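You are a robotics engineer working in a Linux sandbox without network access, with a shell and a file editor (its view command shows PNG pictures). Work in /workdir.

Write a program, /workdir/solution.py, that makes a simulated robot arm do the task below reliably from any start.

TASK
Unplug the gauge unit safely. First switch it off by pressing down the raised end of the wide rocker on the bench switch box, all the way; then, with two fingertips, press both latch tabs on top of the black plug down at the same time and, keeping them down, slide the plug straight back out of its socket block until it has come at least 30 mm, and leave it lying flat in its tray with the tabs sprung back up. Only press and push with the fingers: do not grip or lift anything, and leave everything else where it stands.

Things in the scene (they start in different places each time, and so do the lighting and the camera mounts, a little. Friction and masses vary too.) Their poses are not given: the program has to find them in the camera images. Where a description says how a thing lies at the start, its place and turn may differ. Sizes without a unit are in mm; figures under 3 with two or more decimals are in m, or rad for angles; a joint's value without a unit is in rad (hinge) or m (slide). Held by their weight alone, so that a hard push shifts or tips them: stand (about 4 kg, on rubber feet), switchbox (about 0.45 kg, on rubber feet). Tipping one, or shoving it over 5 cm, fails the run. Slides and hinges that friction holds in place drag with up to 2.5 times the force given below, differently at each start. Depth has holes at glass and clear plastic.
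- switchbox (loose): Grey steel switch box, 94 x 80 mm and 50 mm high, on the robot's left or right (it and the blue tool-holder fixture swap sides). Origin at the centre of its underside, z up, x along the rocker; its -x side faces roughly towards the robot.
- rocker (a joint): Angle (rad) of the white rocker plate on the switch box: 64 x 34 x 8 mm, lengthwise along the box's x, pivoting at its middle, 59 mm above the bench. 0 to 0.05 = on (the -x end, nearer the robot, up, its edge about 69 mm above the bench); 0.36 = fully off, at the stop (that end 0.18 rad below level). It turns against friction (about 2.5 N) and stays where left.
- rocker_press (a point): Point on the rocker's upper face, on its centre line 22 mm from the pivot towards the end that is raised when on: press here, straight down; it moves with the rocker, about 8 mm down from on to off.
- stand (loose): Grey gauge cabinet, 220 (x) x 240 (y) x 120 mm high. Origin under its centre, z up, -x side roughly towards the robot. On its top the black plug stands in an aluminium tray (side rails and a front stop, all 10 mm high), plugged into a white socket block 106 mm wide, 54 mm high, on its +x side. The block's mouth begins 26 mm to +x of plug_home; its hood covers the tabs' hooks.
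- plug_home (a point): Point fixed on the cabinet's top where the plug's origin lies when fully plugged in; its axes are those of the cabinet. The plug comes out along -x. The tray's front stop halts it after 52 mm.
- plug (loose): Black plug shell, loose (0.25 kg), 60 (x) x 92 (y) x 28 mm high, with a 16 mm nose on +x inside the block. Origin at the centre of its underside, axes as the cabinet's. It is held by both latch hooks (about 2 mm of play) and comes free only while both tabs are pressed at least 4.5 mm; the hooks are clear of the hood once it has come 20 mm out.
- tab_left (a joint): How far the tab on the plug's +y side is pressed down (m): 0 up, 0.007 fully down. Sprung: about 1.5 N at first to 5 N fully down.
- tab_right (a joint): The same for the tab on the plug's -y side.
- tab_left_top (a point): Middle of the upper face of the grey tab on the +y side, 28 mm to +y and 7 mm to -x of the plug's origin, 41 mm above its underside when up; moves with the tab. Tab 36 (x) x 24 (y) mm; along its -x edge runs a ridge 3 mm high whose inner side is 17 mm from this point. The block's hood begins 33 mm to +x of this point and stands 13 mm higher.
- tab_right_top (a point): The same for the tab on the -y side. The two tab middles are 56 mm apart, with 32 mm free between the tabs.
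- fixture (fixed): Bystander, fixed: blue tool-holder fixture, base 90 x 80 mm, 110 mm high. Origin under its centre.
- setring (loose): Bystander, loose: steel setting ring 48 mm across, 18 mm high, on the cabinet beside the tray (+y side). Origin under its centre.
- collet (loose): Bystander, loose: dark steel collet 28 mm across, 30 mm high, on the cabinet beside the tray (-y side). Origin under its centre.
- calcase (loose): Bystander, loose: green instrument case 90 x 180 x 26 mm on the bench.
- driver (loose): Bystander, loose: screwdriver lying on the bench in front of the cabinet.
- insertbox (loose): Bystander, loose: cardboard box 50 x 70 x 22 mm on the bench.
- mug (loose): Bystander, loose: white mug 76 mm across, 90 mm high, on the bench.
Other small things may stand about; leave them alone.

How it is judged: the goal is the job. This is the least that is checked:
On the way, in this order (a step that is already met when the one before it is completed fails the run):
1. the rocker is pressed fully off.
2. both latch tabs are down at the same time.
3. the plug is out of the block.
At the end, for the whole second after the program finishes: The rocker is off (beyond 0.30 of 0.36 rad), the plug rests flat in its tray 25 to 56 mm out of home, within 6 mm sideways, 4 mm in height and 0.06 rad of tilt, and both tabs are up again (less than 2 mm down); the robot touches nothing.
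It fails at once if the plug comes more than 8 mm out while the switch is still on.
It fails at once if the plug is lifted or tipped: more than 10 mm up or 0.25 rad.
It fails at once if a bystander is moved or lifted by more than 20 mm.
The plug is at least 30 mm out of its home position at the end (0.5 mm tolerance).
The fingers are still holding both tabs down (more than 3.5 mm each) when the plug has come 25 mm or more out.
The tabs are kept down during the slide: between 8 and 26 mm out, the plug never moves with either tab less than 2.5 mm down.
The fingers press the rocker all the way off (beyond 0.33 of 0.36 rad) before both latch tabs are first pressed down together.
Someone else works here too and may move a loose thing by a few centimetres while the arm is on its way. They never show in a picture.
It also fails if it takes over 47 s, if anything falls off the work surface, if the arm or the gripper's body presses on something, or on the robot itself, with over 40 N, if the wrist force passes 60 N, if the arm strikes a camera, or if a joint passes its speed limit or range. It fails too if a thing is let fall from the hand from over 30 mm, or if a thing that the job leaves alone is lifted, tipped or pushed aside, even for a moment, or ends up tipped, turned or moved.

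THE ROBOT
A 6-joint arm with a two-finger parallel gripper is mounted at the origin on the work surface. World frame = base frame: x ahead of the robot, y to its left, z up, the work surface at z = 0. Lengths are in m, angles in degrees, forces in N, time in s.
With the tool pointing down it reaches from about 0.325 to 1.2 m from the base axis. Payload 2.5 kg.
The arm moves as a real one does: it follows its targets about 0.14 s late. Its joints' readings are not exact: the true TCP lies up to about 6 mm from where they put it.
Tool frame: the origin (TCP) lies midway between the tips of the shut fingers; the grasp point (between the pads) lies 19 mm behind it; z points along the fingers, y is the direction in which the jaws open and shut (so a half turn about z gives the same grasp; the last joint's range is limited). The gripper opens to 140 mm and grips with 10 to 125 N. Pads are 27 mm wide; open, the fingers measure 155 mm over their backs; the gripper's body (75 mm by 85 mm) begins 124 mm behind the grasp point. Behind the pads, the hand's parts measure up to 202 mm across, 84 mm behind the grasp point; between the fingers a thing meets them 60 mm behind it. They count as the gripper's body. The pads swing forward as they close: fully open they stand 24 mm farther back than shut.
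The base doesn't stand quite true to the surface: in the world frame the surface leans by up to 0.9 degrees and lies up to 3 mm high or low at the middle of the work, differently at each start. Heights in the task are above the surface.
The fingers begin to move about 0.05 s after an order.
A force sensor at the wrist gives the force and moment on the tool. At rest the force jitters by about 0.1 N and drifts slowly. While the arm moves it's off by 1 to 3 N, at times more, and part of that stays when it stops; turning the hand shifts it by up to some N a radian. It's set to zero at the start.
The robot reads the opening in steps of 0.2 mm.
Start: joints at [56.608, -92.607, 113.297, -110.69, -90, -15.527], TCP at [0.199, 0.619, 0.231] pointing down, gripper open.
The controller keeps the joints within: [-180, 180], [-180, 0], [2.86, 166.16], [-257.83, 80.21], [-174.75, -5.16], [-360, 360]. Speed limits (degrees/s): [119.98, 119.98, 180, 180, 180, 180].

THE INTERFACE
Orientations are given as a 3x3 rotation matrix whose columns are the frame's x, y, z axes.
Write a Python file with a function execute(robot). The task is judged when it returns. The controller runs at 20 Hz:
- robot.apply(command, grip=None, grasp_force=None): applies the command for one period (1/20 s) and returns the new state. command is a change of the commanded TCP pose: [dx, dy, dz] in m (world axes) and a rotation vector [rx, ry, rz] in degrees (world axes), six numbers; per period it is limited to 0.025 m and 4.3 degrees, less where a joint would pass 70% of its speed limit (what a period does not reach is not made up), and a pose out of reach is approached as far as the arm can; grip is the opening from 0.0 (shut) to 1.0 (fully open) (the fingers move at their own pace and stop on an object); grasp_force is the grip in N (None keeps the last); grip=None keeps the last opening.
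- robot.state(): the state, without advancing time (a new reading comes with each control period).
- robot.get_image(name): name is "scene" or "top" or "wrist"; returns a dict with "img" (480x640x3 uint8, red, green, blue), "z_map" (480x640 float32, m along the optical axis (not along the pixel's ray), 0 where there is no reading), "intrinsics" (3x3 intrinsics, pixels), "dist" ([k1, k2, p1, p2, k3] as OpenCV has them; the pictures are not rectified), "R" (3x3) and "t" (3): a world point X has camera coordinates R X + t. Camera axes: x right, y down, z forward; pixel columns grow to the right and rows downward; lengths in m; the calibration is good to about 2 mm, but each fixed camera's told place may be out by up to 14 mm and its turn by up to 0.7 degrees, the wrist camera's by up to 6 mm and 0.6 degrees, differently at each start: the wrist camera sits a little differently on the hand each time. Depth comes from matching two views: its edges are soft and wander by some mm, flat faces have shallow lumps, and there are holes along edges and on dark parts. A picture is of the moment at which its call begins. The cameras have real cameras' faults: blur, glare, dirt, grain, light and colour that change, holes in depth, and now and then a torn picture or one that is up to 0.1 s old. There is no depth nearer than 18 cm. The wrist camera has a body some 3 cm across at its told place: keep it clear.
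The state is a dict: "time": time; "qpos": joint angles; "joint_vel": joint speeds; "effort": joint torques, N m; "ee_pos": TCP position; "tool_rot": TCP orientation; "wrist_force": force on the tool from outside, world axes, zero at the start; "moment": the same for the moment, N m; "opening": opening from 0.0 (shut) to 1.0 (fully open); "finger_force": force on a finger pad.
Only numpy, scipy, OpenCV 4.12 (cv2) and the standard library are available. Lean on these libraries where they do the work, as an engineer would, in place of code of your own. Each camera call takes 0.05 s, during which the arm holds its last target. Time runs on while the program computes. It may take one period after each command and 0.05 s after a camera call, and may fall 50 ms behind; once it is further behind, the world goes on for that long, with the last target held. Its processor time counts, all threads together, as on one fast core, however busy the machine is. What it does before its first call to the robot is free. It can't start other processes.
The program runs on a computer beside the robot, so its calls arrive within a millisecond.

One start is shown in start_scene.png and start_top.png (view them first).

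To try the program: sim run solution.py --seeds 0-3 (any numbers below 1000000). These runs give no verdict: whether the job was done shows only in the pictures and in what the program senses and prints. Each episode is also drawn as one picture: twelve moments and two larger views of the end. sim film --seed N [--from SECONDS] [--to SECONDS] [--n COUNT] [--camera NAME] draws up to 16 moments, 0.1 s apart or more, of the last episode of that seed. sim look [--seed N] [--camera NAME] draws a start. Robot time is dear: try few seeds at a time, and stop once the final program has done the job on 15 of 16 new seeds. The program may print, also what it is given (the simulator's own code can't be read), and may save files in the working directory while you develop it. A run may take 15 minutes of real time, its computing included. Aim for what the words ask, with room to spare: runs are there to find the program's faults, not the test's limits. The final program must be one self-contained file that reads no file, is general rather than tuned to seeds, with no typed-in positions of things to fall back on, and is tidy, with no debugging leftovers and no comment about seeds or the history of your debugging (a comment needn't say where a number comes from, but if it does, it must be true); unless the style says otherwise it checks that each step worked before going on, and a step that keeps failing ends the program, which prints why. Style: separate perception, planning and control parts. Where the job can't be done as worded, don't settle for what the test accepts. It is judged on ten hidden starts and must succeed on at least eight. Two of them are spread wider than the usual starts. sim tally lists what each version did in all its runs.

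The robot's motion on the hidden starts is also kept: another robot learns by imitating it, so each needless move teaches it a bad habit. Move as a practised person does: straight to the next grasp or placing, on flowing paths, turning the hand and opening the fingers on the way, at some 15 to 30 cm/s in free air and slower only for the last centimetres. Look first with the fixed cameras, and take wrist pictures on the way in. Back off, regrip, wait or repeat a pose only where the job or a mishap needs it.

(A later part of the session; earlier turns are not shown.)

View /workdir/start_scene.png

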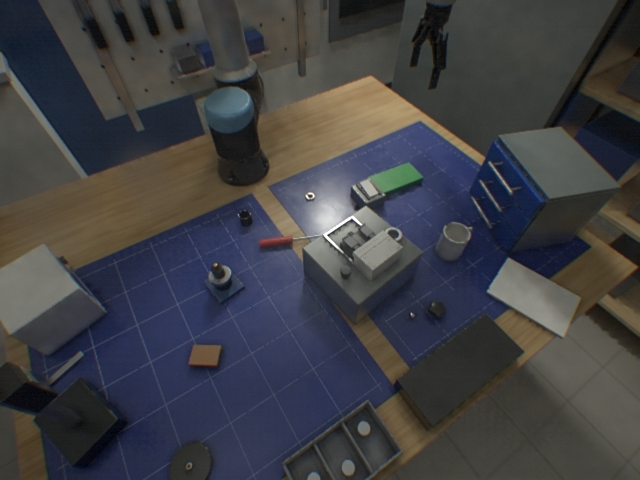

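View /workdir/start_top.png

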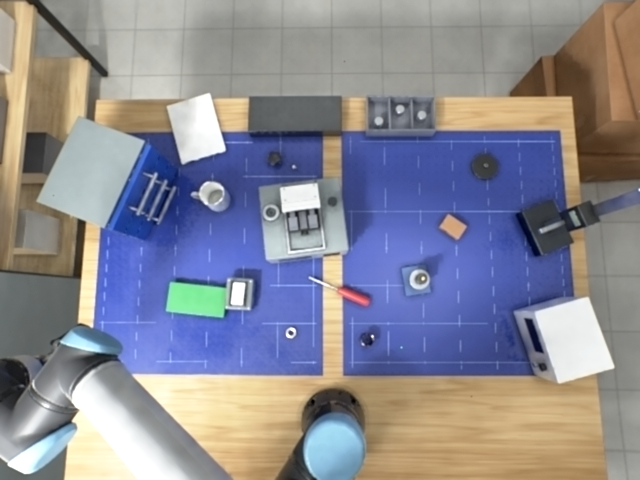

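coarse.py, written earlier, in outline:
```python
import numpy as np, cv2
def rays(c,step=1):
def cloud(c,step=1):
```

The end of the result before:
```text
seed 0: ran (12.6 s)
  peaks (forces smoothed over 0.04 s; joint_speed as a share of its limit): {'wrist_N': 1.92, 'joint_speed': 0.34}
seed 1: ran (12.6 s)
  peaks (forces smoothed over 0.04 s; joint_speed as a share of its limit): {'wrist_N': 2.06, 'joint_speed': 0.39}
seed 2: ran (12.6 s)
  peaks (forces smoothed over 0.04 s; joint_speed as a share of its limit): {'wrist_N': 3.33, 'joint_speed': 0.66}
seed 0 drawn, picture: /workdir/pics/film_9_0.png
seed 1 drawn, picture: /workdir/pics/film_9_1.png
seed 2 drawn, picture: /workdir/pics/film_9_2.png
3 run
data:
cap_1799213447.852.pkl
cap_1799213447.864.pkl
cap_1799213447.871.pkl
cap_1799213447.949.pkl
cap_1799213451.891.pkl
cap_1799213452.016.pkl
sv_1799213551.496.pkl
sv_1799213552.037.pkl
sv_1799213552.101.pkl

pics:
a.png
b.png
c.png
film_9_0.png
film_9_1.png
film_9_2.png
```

```bash
cd /workdir; cat > v3.py <<'E'
import pickle,glob,cv2,numpy as np
from coarse import *
fs=sorted(glob.glob('data/sv*'))
for name,tags,z0 in (('a',('b16','b11'),0.03),('b',('c25','c195'),0.11)):
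  rows=[]
  for f in fs:
    d=pickle.load(open(f,'rb'));row=[]
    for tag,s,c in d['ims']:
        if tag in tags:
            z=cloud(c)[...,2]
            v=cv2.applyColorMap(np.clip((z-z0)/0.08*255,0,255).astype(np.uint8),cv2.COLORMAP_TURBO); v[c['z_map']==0]=0
            sl=np.s_[0:400,110:510]
            row+=[c['img'][...,::-1][sl],v[sl]]
    rows.append(np.hstack(row))
  cv2.imwrite(f'pics/{name}.png',np.vstack(rows))
E
python3 v3.py
```

View /workdir/pics/a.png

View /workdir/pics/b.png

View /workdir/pics/film_9_0.png

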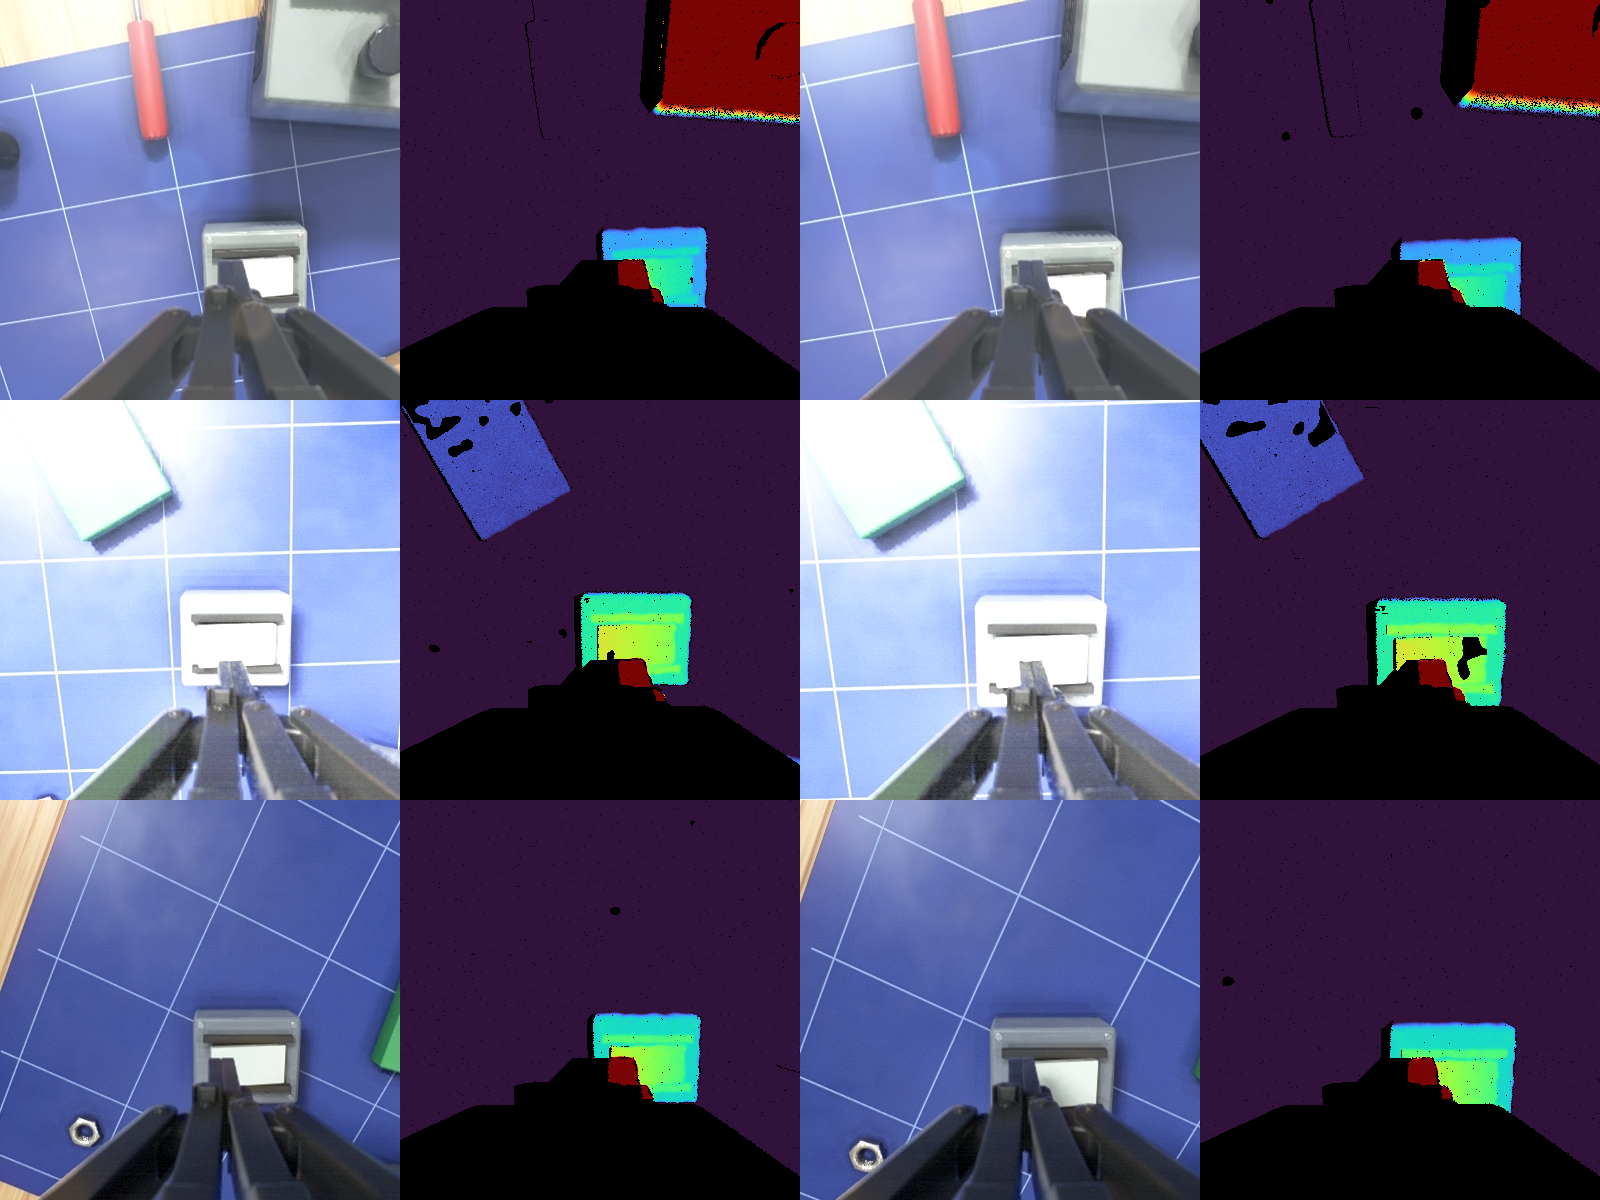

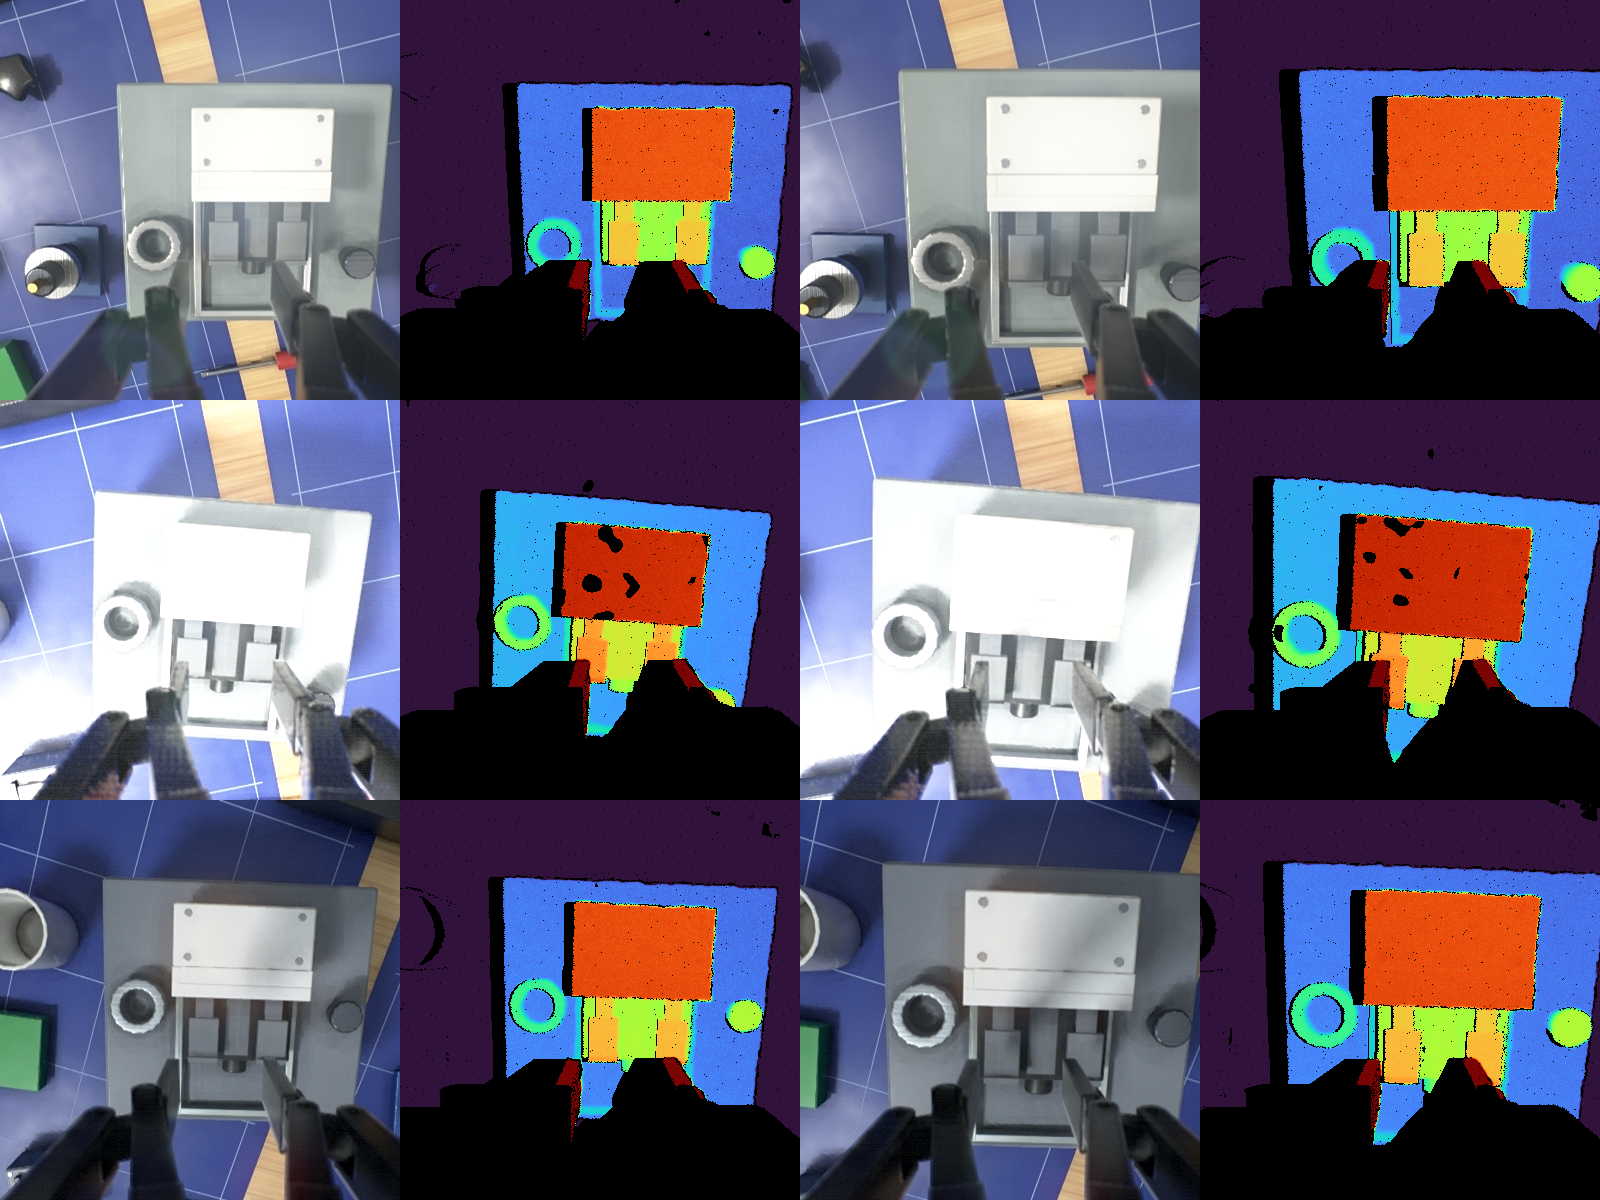

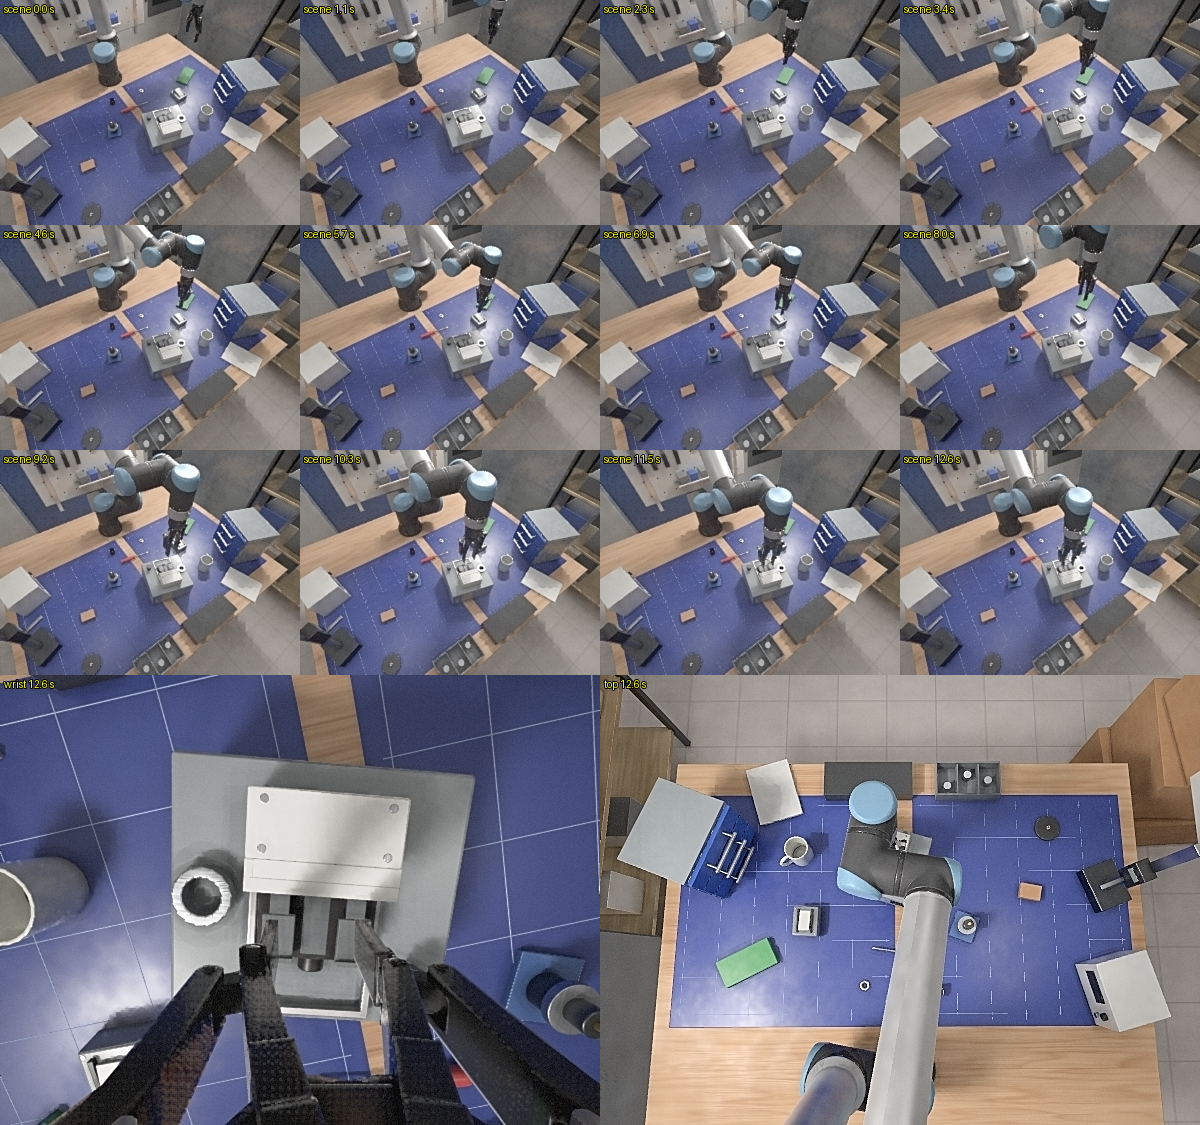

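```bash
cd /workdir; cat > v4.py <<'E'
import pickle,glob,cv2,numpy as np
from coarse import *
np.set_printoptions(precision=1,suppress=True,linewidth=200)
fs=sorted(glob.glob('data/sv*'))
tiles=[]
for f in fs:
    d=pickle.load(open(f,'rb'));print(f);row=[]
    for tag,s,c in d['ims']:
        P=cloud(c);ok=c['z_map']>0
        T=(P-s['ee_pos'])@s['tool_rot']*1000
        cam=s['tool_rot'].T@(-c['R'].T@c['t']-s['ee_pos'])*1000
        m=ok&(abs(T[...,0])<30)&(abs(T[...,1])<95)&(T[...,2]<10)&(T[...,2]>-60)
        F=T[m]
        out=f"{tag:6s} t={s['time']:.2f} op={s['opening']*140:.1f} cam={cam} n={len(F)}"
        for sg in (1,-1):
            G=F[F[:,1]*sg>0] if s['opening']>0.1 else F
            if len(G)>10: out+=f" | x {np.percentile(G[:,0],[2,50,98])} y {np.percentile(G[:,1],[2,50,98])} z {np.percentile(G[:,2],[2,98])}"
        print(out)
        if tag in('start','b16','c25'):
            im=np.zeros((400,560,3),np.uint8)
            for p in F:
                y=p[1] if tag!='start' else p[1]-np.sign(p[1])*45
                cv2.circle(im,(int(280+y*6),int(130-p[0]*6)),1,(255,255,255),-1)
                cv2.circle(im,(int(280+y*6),int(360+(p[2]+(24 if tag=='start' else 0))*6)),1,(0,255,255),-1)
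            cv2.line(im,(280,0),(280,400),(0,0,255));cv2.line(im,(0,130),(560,130),(0,0,255));cv2.line(im,(0,360),(560,360),(0,0,255))
            row.append(im)
    tiles.append(np.hstack(row))
cv2.imwrite('pics/a.png',np.vstack(tiles))
d=pickle.load(open(fs[0],'rb'))
for q,b,s in d['log'][::4]: print(f"{s['time']:.2f}",q*1000,(s['ee_pos']-q)*1000,s['wrist_force'],round(s['opening']*140,1))
E
python3 v4.py
```

View /workdir/pics/a.png

```text
data/sv_1799213551.496.pkl
start  t=0.05 op=140.0 cam=[  69.4   -8.5 -223.8] n=2673 | x [-16.6  -2.9   9.1] y [71.5 72.3 78.2] z [-54.5 -24.3] | x [-18.7  -0.8   9.7] y [-74.3 -68.2 -67.6] z [-54.9 -14.1]
mv     t=0.60 op=30.2 cam=[  69.4   -8.4 -223.7] n=873 | x [-2.9  9.   9.5] y [17.  20.4 32.8] z [-50.3   1.8] | x [-10.3   8.9   9.9] y [-20.1 -15.6 -12.8] z [-49.8  -1.9]
mv     t=1.15 op=0.0 cam=[  69.4   -8.5 -223.8] n=795 | x [1.4 9.  9.7] y [-5.1  2.9 14.3] z [-49.9   1.6] | x [1.4 9.  9.7] y [-5.1  2.9 14.3] z [-49.9   1.6]
mv     t=1.70 op=0.0 cam=[  69.4   -8.5 -223.7] n=789 | x [-0.7  8.9  9.5] y [-5.  3. 15.] z [-49.9  -0.8] | x [-0.7  8.9  9.5] y [-5.  3. 15.] z [-49.9  -0.8]
mv     t=2.25 op=0.0 cam=[  69.4   -8.5 -223.8] n=814 | x [0.5 9.  9.6] y [-5.1  3.1 14.7] z [-50.4   1.3] | x [0.5 9.  9.6] y [-5.1  3.1 14.7] z [-50.4   1.3]
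mv     t=2.80 op=0.0 cam=[  69.4   -8.5 -223.8] n=806 | x [-3.8  9.   9.7] y [-4.9  3.2 15.7] z [-50.    0.6] | x [-3.8  9.   9.7] y [-4.9  3.2 15.7] z [-50.    0.6]
mv     t=3.35 op=0.0 cam=[  69.4   -8.5 -223.8] n=812 | x [0.4 9.  9.7] y [-5.   3.3 14.8] z [-50.    0.2] | x [0.4 9.  9.7] y [-5.   3.3 14.8] z [-50.    0.2]
b16    t=4.40 op=0.0 cam=[  69.4   -8.4 -223.8] n=828 | x [-1.8  9.   9.6] y [-5.   3.2 15. ] z [-50.1   1.5] | x [-1.8  9.   9.6] y [-5.   3.2 15. ] z [-50.1   1.5]
mvb    t=4.65 op=0.0 cam=[  69.4   -8.5 -223.7] n=813 | x [0.8 9.1 9.7] y [-5.   3.1 14.3] z [-50.2  -0.4] | x [0.8 9.1 9.7] y [-5.   3.1 14.3] z [-50.2  -0.4]
mvb    t=4.90 op=0.0 cam=[  69.4   -8.5 -223.8] n=811 | x [1.  8.9 9.6] y [-5.1  3.1 14.8] z [-49.7  -0.2] | x [1.  8.9 9.6] y [-5.1  3.1 14.8] z [-49.7  -0.2]
mvb    t=5.15 op=0.0 cam=[  69.4   -8.5 -223.7] n=798 | x [-0.8  8.9  9.6] y [-5.1  3.1 14.9] z [-49.9   0.1] | x [-0.8  8.9  9.6] y [-5.1  3.1 14.9] z [-49.9   0.1]
b11    t=5.60 op=0.0 cam=[  69.4   -8.5 -223.7] n=822 | x [-1.2  9.   9.7] y [-5.   3.2 15.8] z [-50.2   3.2] | x [-1.2  9.   9.7] y [-5.   3.2 15.8] z [-50.2   3.2]
b085   t=6.45 op=0.0 cam=[  69.4   -8.5 -223.8] n=859 | x [-5.5  9.   9.8] y [-5.   3.4 15.9] z [-50.3   2.8] | x [-5.5  9.   9.8] y [-5.   3.4 15.9] z [-50.3   2.8]
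mv     t=7.90 op=49.0 cam=[  69.4   -8.5 -223.8] n=936 | x [-0.8  8.6  9.2] y [26.4 29.3 41.2] z [-49.8  -0.5] | x [-19.    8.8   9.4] y [-29.5 -24.5 -22.5] z [-49.3   1.2]
mv     t=8.35 op=49.0 cam=[  69.4   -8.5 -223.7] n=938 | x [-0.1  8.7  9.4] y [26.1 29.4 40.3] z [-50.4  -0.6] | x [-22.4   8.8   9.7] y [-29.5 -24.4 -22.6] z [-49.4  -0.5]
mv     t=8.80 op=49.0 cam=[  69.4   -8.5 -223.7] n=957 | x [-1.7  8.6  9.4] y [26.2 29.4 41.3] z [-50.9   2.9] | x [-18.7   8.8   9.7] y [-29.4 -24.4 -22.4] z [-50.1   2.8]
mv     t=9.25 op=49.0 cam=[  69.4   -8.5 -223.8] n=957 | x [-5.4  8.4  9.2] y [26.4 29.9 44.4] z [-50.4   0.9] | x [-15.7   8.8   9.7] y [-29.5 -24.4 -22.7] z [-49.    4.7]
mv     t=9.70 op=49.0 cam=[  69.4   -8.5 -223.7] n=1008 | x [-0.2  8.3  9.4] y [26.3 29.8 41.2] z [-50.6   1.6] | x [-17.7   8.7   9.6] y [-29.6 -24.2 -22.3] z [-50.4   2.9]
c25    t=10.05 op=49.0 cam=[  69.4   -8.5 -223.7] n=969 | x [-1.3  8.4  9.2] y [26.4 29.6 42.2] z [-50.6   1.8] | x [-16.3   8.6   9.4] y [-29.4 -24.2 -22.3] z [-49.8   1.9]
mvc    t=10.30 op=49.0 cam=[  69.4   -8.4 -223.7] n=992 | x [-0.7  8.5  9.2] y [26.4 29.7 41.5] z [-50.7   2. ] | x [-21.    8.7   9.5] y [-29.5 -24.1 -22.4] z [-49.9   1.9]
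mvc    t=10.55 op=49.0 cam=[  69.4   -8.4 -223.8] n=1001 | x [-2.1  8.5  9.4] y [26.3 29.7 41.6] z [-50.9   3.4] | x [-22.7   8.8   9.9] y [-29.5 -24.2 -22.5] z [-49.9   4. ]
mvc    t=10.80 op=49.0 cam=[  69.4   -8.5 -223.8] n=1001 | x [-1.4  8.5  9.5] y [26.2 29.7 42.1] z [-50.6   4.6] | x [-22.7   8.8   9.7] y [-29.4 -24.2 -22.6] z [-50.1   3.5]
c195   t=11.25 op=49.0 cam=[  69.4   -8.4 -223.8] n=1015 | x [-3.6  8.4  9.4] y [26.3 30.  42.6] z [-50.8   6. ] | x [-18.5   8.7   9.5] y [-29.4 -24.2 -22.6] z [-49.7   1.9]
data/sv_1799213552.037.pkl
start  t=0.05 op=140.0 cam=[  69.4   -8.4 -223.7] n=2404 | x [-15.   -1.   10.8] y [72.  72.9 79. ] z [-53.9 -25.5] | x [-19.6  -0.6  10.1] y [-74.9 -68.  -67.4] z [-53.3 -12.9]
mv     t=0.60 op=30.2 cam=[  69.4   -8.5 -223.8] n=766 | x [-3.6  9.8 10.6] y [17.3 20.5 32.8] z [-51.1   4.2] | x [-11.7   9.7  10.3] y [-19.9 -16.  -12.7] z [-49.5   0.2]
mv     t=1.15 op=0.0 cam=[  69.4   -8.5 -223.8] n=766 | x [ 2.7  9.8 10.8] y [-4.7  3.3 14.5] z [-50.8  -1.2] | x [ 2.7  9.8 10.8] y [-4.7  3.3 14.5] z [-50.8  -1.2]
mv     t=1.70 op=0.0 cam=[  69.4   -8.5 -223.7] n=789 | x [ 0.6  9.9 10.8] y [-4.7  3.3 15.7] z [-51.1  -1.1] | x [ 0.6  9.9 10.8] y [-4.7  3.3 15.7] z [-51.1  -1.1]
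mv     t=2.25 op=0.0 cam=[  69.4   -8.5 -223.8] n=788 | x [ 2.   9.8 10.7] y [-4.7  3.5 15.3] z [-51.2  -0.2] | x [ 2.   9.8 10.7] y [-4.7  3.5 15.3] z [-51.2  -0.2]
mv     t=2.80 op=0.0 cam=[  69.4   -8.5 -223.7] n=793 | x [ 1.3  9.9 10.8] y [-4.7  3.3 15.8] z [-50.7  -1.9] | x [ 1.3  9.9 10.8] y [-4.7  3.3 15.8] z [-50.7  -1.9]
mv     t=3.35 op=0.0 cam=[  69.4   -8.5 -223.8] n=786 | x [ 1.6  9.7 10.8] y [-4.7  3.2 15.2] z [-50.6   0.7] | x [ 1.6  9.7 10.8] y [-4.7  3.2 15.2] z [-50.6   0.7]
b16    t=4.40 op=0.0 cam=[  69.4   -8.5 -223.8] n=801 | x [ 2.4  9.9 10.8] y [-4.7  3.3 15.3] z [-50.9   0.2] | x [ 2.4  9.9 10.8] y [-4.7  3.3 15.3] z [-50.9   0.2]
mvb    t=4.65 op=0.0 cam=[  69.4   -8.5 -223.8] n=815 | x [ 1.6  9.6 10.6] y [-4.7  3.5 15.2] z [-51.3  -1.2] | x [ 1.6  9.6 10.6] y [-4.7  3.5 15.2] z [-51.3  -1.2]
mvb    t=4.90 op=0.0 cam=[  69.4   -8.5 -223.8] n=798 | x [ 3.   9.8 10.6] y [-4.7  3.4 14.9] z [-50.8  -2.5] | x [ 3.   9.8 10.6] y [-4.7  3.4 14.9] z [-50.8  -2.5]
mvb    t=5.15 op=0.0 cam=[  69.4   -8.5 -223.7] n=834 | x [ 0.9  9.6 10.5] y [-4.7  3.5 15.2] z [-50.5   0.2] | x [ 0.9  9.6 10.5] y [-4.7  3.5 15.2] z [-50.5   0.2]
b11    t=5.60 op=0.0 cam=[  69.4   -8.5 -223.7] n=839 | x [-3.3  9.8 10.6] y [-4.7  3.5 17.6] z [-50.6   3.1] | x [-3.3  9.8 10.6] y [-4.7  3.5 17.6] z [-50.6   3.1]
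b085   t=6.45 op=0.0 cam=[  69.4   -8.5 -223.8] n=1369 | x [-5.   9.7 13.1] y [-18.4  -0.4  15.9] z [-50.4   9.8] | x [-5.   9.7 13.1] y [-18.4  -0.4  15.9] z [-50.4   9.8]
mv     t=7.90 op=49.0 cam=[  69.4   -8.5 -223.8] n=850 | x [ 0.5 10.3 11.2] y [26.4 29.4 40.8] z [-50.8  -0.1] | x [-15.5   9.6  10.3] y [-29.3 -24.6 -22.2] z [-50.1  -0.5]
mv     t=8.35 op=49.0 cam=[  69.4   -8.5 -223.7] n=890 | x [ 0.3 10.3 11.4] y [26.4 29.4 41.4] z [-50.1  -3.6] | x [-18.1   9.7  10.5] y [-29.2 -24.2 -22. ] z [-51.4  -2.9]
mv     t=8.80 op=49.0 cam=[  69.4   -8.5 -223.7] n=880 | x [ 0.3 10.2 11.2] y [26.6 29.4 41.9] z [-50.2  -1.3] | x [-12.1   9.7  10.3] y [-29.2 -24.5 -22.1] z [-51.2  -0.3]
mv     t=9.25 op=49.0 cam=[  69.4   -8.5 -223.8] n=913 | x [-1.3 10.4 11.1] y [26.4 29.5 42.5] z [-50.8  -2. ] | x [-16.8   9.4  10.3] y [-29.3 -24.4 -22.2] z [-50.1   5.2]
mv     t=9.70 op=49.0 cam=[  69.4   -8.5 -223.8] n=886 | x [ 4.5 10.2 11.3] y [26.4 29.4 38. ] z [-50.9  -0.4] | x [-15.6   9.6  10.2] y [-29.3 -24.3 -21.9] z [-50.3   5.1]
c25    t=10.05 op=49.0 cam=[  69.4   -8.4 -223.8] n=924 | x [-1.3 10.2 11.2] y [26.5 29.6 42.5] z [-50.7  -2.8] | x [-15.8   9.6  10.3] y [-29.2 -24.2 -21.9] z [-50.5   2.3]
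mvc    t=10.30 op=49.0 cam=[  69.4   -8.5 -223.8] n=913 | x [ 0.8 10.4 11.4] y [26.3 29.2 41.3] z [-50.7  -3.7] | x [-22.8   9.6  10.4] y [-29.3 -24.4 -22.1] z [-50.6  -4.3]
mvc    t=10.55 op=49.0 cam=[  69.4   -8.5 -223.8] n=918 | x [-3.7 10.2 11.1] y [26.4 29.7 44. ] z [-50.2   2.4] | x [-16.4   9.6  10.4] y [-29.3 -24.4 -22. ] z [-50.7   4.1]
mvc    t=10.80 op=49.0 cam=[  69.4   -8.4 -223.8] n=930 | x [ 2.1 10.4 11.3] y [26.4 29.5 40.6] z [-50.7  -3.1] | x [-16.8   9.5  10.3] y [-29.2 -24.3 -22. ] z [-50.1   0.6]
c195   t=11.25 op=49.0 cam=[  69.3   -8.5 -223.8] n=941 | x [-4.  10.2 11.2] y [26.5 29.7 45.5] z [-50.1   4.6] | x [-17.9   9.5  10.2] y [-29.3 -24.3 -22.1] z [-50.3   3.8]
data/sv_1799213552.101.pkl
start  t=0.05 op=140.0 cam=[  69.4   -8.4 -223.8] n=2320 | x [-13.7  -1.   11.8] y [65.7 66.9 73.7] z [-55. -26.] | x [-17.7   0.5  11. ] y [-80.  -73.3 -72.6] z [-53.8 -15.5]
mv     t=0.60 op=30.2 cam=[  69.4   -8.5 -223.8] n=935 | x [-0.1 11.  12. ] y [11.7 15.5 26.4] z [-51.7   0. ] | x [-12.   10.7  11.6] y [-25.3 -20.1 -17.8] z [-52.2  -3.8]
mv     t=1.15 op=0.0 cam=[  69.4   -8.5 -223.8] n=759 | x [ 2.6 11.2 11.8] y [-10.1  -2.5   8.7] z [-51.1  -2. ] | x [ 2.6 11.2 11.8] y [-10.1  -2.5   8.7] z [-51.1  -2. ]
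mv     t=1.70 op=0.0 cam=[  69.4   -8.5 -223.8] n=768 | x [ 1.1 11.2 11.8] y [-10.2  -2.5   9.1] z [-50.9  -2.6] | x [ 1.1 11.2 11.8] y [-10.2  -2.5   9.1] z [-50.9  -2.6]
mv     t=2.25 op=0.0 cam=[  69.4   -8.5 -223.7] n=770 | x [ 0.3 11.3 12.2] y [-10.3  -2.5   9. ] z [-51.3  -1.5] | x [ 0.3 11.3 12.2] y [-10.3  -2.5   9. ] z [-51.3  -1.5]
mv     t=2.80 op=0.0 cam=[  69.4   -8.5 -223.8] n=759 | x [ 2.6 11.1 11.9] y [-10.4  -2.5   9. ] z [-51.2   0.1] | x [ 2.6 11.1 11.9] y [-10.4  -2.5   9. ] z [-51.2   0.1]
mv     t=3.35 op=0.0 cam=[  69.4   -8.5 -223.8] n=765 | x [ 2.  11.2 12.3] y [-10.1  -2.4   8.7] z [-51.4  -2.3] | x [ 2.  11.2 12.3] y [-10.1  -2.4   8.7] z [-51.4  -2.3]
b16    t=4.40 op=0.0 cam=[  69.4   -8.5 -223.8] n=785 | x [ 0.7 11.3 11.9] y [-10.2  -2.4   9. ] z [-50.9  -2.6] | x [ 0.7 11.3 11.9] y [-10.2  -2.4   9. ] z [-50.9  -2.6]
mvb    t=4.65 op=0.0 cam=[  69.4   -8.5 -223.7] n=779 | x [-1.3 11.1 11.9] y [-10.3  -2.4   9.9] z [-51.2  -1.5] | x [-1.3 11.1 11.9] y [-10.3  -2.4   9.9] z [-51.2  -1.5]
mvb    t=4.90 op=0.0 cam=[  69.4   -8.5 -223.8] n=798 | x [ 0.1 11.1 11.9] y [-10.2  -2.4   9.4] z [-51.   -3.5] | x [ 0.1 11.1 11.9] y [-10.2  -2.4   9.4] z [-51.   -3.5]
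mvb    t=5.15 op=0.0 cam=[  69.4   -8.5 -223.8] n=795 | x [-0.8 11.2 11.9] y [-10.3  -2.5   9.1] z [-50.8  -1.9] | x [-0.8 11.2 11.9] y [-10.3  -2.5   9.1] z [-50.8  -1.9]
b11    t=5.60 op=0.0 cam=[  69.4   -8.5 -223.8] n=787 | x [-0.3 11.1 11.9] y [-10.3  -2.4   9.9] z [-51.    0.7] | x [-0.3 11.1 11.9] y [-10.3  -2.4   9.9] z [-51.    0.7]
b085   t=6.45 op=0.0 cam=[  69.4   -8.5 -223.8] n=822 | x [-4.5 11.2 11.9] y [-10.2  -2.2  10.5] z [-50.9   4.3] | x [-4.5 11.2 11.9] y [-10.2  -2.2  10.5] z [-50.9   4.3]
mv     t=7.90 op=49.0 cam=[  69.3   -8.5 -223.8] n=1018 | x [ 2.  11.2 11.9] y [21.  24.3 35.6] z [-51.2   1. ] | x [-16.   10.3  11.3] y [-34.5 -28.8 -27.6] z [-52.9  -1.5]
mv     t=8.35 op=49.0 cam=[  69.4   -8.4 -223.8] n=1011 | x [ 0.9 11.  11.8] y [21.1 24.3 36.6] z [-50.8  -4.5] | x [-14.1  10.4  11.3] y [-34.7 -28.9 -27.5] z [-51.2  -3.6]
mv     t=8.80 op=49.0 cam=[  69.4   -8.5 -223.8] n=1053 | x [ 4.4 11.2 12. ] y [21.  24.5 34.2] z [-51.2  -4.8] | x [-14.8  10.4  11.3] y [-34.6 -28.8 -27.5] z [-53.3  -1.8]
mv     t=9.25 op=49.0 cam=[  69.4   -8.5 -223.7] n=1042 | x [-0.4 11.  11.7] y [20.9 24.5 37.5] z [-51.6   3.7] | x [-18.   10.3  11.3] y [-34.6 -28.9 -27.6] z [-51.3   1.4]
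mv     t=9.70 op=49.0 cam=[  69.4   -8.5 -223.8] n=1077 | x [-0.8 10.9 11.8] y [21.1 24.6 37.8] z [-51.1   3.3] | x [-15.5  10.   11.4] y [-34.8 -28.6 -27.3] z [-53.4  -1.5]
c25    t=10.05 op=49.0 cam=[  69.4   -8.5 -223.7] n=1046 | x [ 0.6 11.1 11.9] y [21.  24.5 36.4] z [-51.1   2.8] | x [-17.1  10.1  11.2] y [-34.7 -28.9 -27.5] z [-52.9   2.3]
mvc    t=10.30 op=49.0 cam=[  69.4   -8.5 -223.8] n=1040 | x [ 0.5 11.  11.7] y [21.  24.5 36.9] z [-51.7   2.6] | x [-15.5  10.4  11.6] y [-34.6 -28.7 -27.5] z [-53.1   3.7]
mvc    t=10.55 op=49.0 cam=[  69.4   -8.4 -223.8] n=1077 | x [ 1.7 11.1 11.7] y [21.1 24.5 35.9] z [-51.1   0.4] | x [-16.8  10.2  11.3] y [-34.6 -28.6 -27.3] z [-52.    3.1]
mvc    t=10.80 op=49.0 cam=[  69.4   -8.5 -223.7] n=1067 | x [ 1.  10.9 11.7] y [20.9 24.5 36. ] z [-51.2   1.4] | x [-17.3  10.   11.2] y [-34.6 -28.8 -27.4] z [-51.4  -0.1]
c195   t=11.25 op=49.0 cam=[  69.4   -8.4 -223.8] n=1095 | x [-1.4 10.9 11.8] y [21.1 24.7 37.8] z [-51.1   3.8] | x [-20.7  10.2  11.2] y [-34.6 -28.7 -27.3] z [-50.9   3.2]
0.15 [199.4 618.6 231.2] [-0.  0.  0.] [-0.  0. -0.] 140.0
0.35 [200.7 614.2 231.2] [-1.   3.4  0. ] [-0.2  0.2 -0.4] 92.7
0.55 [206.2 595.6 231.2] [-3.7 12.8  0.1] [-0.1  0.9  0.2] 42.7
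0.80 [217.5 556.6 231.1] [-7.  24.5  0.1] [-0.5  1.2  0.6] 0.0
1.00 [235.3 495.6 231. ] [-11.2  40.3   0.4] [-0.2  1.3  0.6] 0.0
1.25 [259.  414.6 230.9] [-10.6  39.6   0.6] [-0.4  0.2 -0.6] 0.0
1.45 [287.2 317.8 230.8] [-16.4  62.2   0.9] [-0.   1.  -1.1] 0.0
1.65 [318.2 211.8 230.6] [-19.4  74.5   0.9] [-0.2  0.2 -0.2] 0.0
1.90 [349.7 103.9 230.5] [-21.9  81.3   0.4] [-0.9  0.9  1.2] 0.0
2.10 [379.5   1.6 230.3] [-24.7  93.6   0.3] [ 0.4  0.3 -0.6] 0.0
2.35 [405.6 -88.  230.2] [-19.3  72.7   0.4] [ 0.2 -0.1  0.1] 0.0
2.55 [ 426.5 -159.4  230.1] [-20.8  75.9   0.5] [-0.5 -0.6  0.5] 0.0
2.75 [ 441.1 -209.4  230.1] [-17.6  63.    0.4] [ 0.2 -0.2 -0.7] 0.0
3.00 [ 449.4 -237.7  230. ] [-13.3  46.2   0.1] [ 0.2 -0.5  0.2] 0.0
3.20 [ 452.4 -248.2  230. ] [-10.7  36.9   0.1] [-0.  -0.8  0.1] 0.0
3.45 [ 452.7 -249.2  229.8] [-9.  30.7  0.2] [ 0.  -0.1  0. ] 0.0
3.65 [ 452.7 -249.2  212.8] [-8.6 30.  12.7] [ 0.1 -0.4  1.2] 0.0
3.85 [ 452.7 -249.2  177.2] [-8.5 29.9 22.6] [-0.3 -0.   1.1] 0.0
4.05 [ 452.7 -249.2  160.2] [-8.9 30.3  9.9] [ 0.8 -0.4 -1.4] 0.0
4.25 [ 452.7 -249.2  160. ] [-8.9 30.3  0.9] [ 0.   0.  -0.1] 0.0
4.50 [ 452.7 -249.2  159.8] [-8.8 30.2  0.3] [0.2 0.1 0.3] 0.0
4.75 [ 452.7 -249.2  147.7] [-8.8 30.2  7.3] [0.2 0.  0.5] 0.0
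5.00 [ 452.7 -249.2  122.3] [-8.8 30.2 11.6] [-0.4 -0.  -1.1] 0.0
5.25 [ 452.7 -249.2  110.2] [-8.9 30.3  4.1] [ 0.1  0.1 -0.5] 0.0
5.45 [ 452.7 -249.2  110. ] [-8.9 30.2  0.4] [-0.1 -0.1 -0. ] 0.0
5.70 [ 452.7 -249.2  109.8] [-8.8 30.2  0.3] [-0.1 -0.   0.3] 0.0
5.90 [ 452.7 -249.2   97.5] [-8.6 30.   8.8] [ 0.1 -0.3  0.8] 0.0
6.10 [ 452.7 -249.2   85.2] [-8.8 30.2  6.9] [-0.1  0.1 -0.6] 0.0
6.30 [ 452.7 -249.2   85. ] [-8.9 30.2  0.7] [ 0.3 -0.3 -0.3] 0.0
6.55 [ 452.7 -249.2   85.2] [-8.8 30.2 -0.1] [ 0.2 -0.2 -0.1] 0.0
6.75 [ 452.7 -249.2  102.1] [ -9.   30.3 -12.7] [ 0.5  0.2 -1.2] 46.9
6.95 [ 452.7 -249.2  152.1] [ -8.8  30.2 -33.4] [ 0.2  0.  -1. ] 49.0
7.15 [ 452.7 -249.2  211.2] [ -8.3  29.7 -38. ] [ 1.  -0.2  0.6] 49.0
7.35 [ 452.7 -249.2  245.6] [ -8.2  29.6 -21.3] [-0.6  0.2  1.1] 49.0
7.55 [ 452.7 -249.2  250. ] [-8.5 29.8 -3.1] [ 0.1 -0.2  0.8] 49.0
7.75 [ 455.2 -245.6  250. ] [-10.6  27.4  -0.1] [-0.2 -0.4 -0.3] 49.0
8.00 [ 465.1 -231.4  250. ] [-14.   22.6   0.1] [-0.3 -0.5  0.4] 49.0
8.20 [ 483.7 -204.5  250. ] [-20.9  12.4   0.1] [-0.4 -1.   0.3] 49.0
8.45 [ 509.3 -167.5  250. ] [-21.2  11.8   0.1] [ 0.5 -1.2 -0.3] 49.0
8.65 [ 538.3 -125.6  250. ] [-27.1   2.9   0.2] [-0.1 -0.8 -0.1] 49.0
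8.90 [566.1 -85.4 250. ] [-21.7  10.9   0.2] [0.  0.2 0.3] 49.0
9.10 [588.6 -53.  250. ] [-22.8   9.4   0.1] [-0.3 -0.5 -0. ] 49.0
9.35 [602.9 -32.4 250. ] [-15.1  20.9   0.1] [0.5 0.4 0.5] 49.0
9.55 [608.6 -24.1 250. ] [-12.3  25.1   0.1] [ 0.3  0.1 -0.3] 49.0
9.80 [609.2 -23.2 250. ] [-9.1 29.8  0. ] [-0.2 -0.2 -0. ] 49.0
10.00 [609.2 -23.2 250. ] [-8.8 30.1  0.1] [-0.4 -0.2 -0. ] 49.0
10.25 [609.2 -23.2 246.2] [-8.8 30.1  3.4] [-0.3 -0.5  0.4] 49.0
10.50 [609.2 -23.2 222.5] [-8.5 30.1 15.3] [-0.4 -0.1  1.1] 49.0
10.75 [609.2 -23.2 198.8] [-8.7 30.2 12.8] [ 0.1 -0.  -0.1] 49.0
11.00 [609.2 -23.2 195. ] [-9.  30.2  1.5] [-0.2 -0.3 -0.4] 49.0
11.20 [609.2 -23.2 195. ] [-8.8 30.2  0.1] [-0.2 -0.1  0.2] 49.0
```

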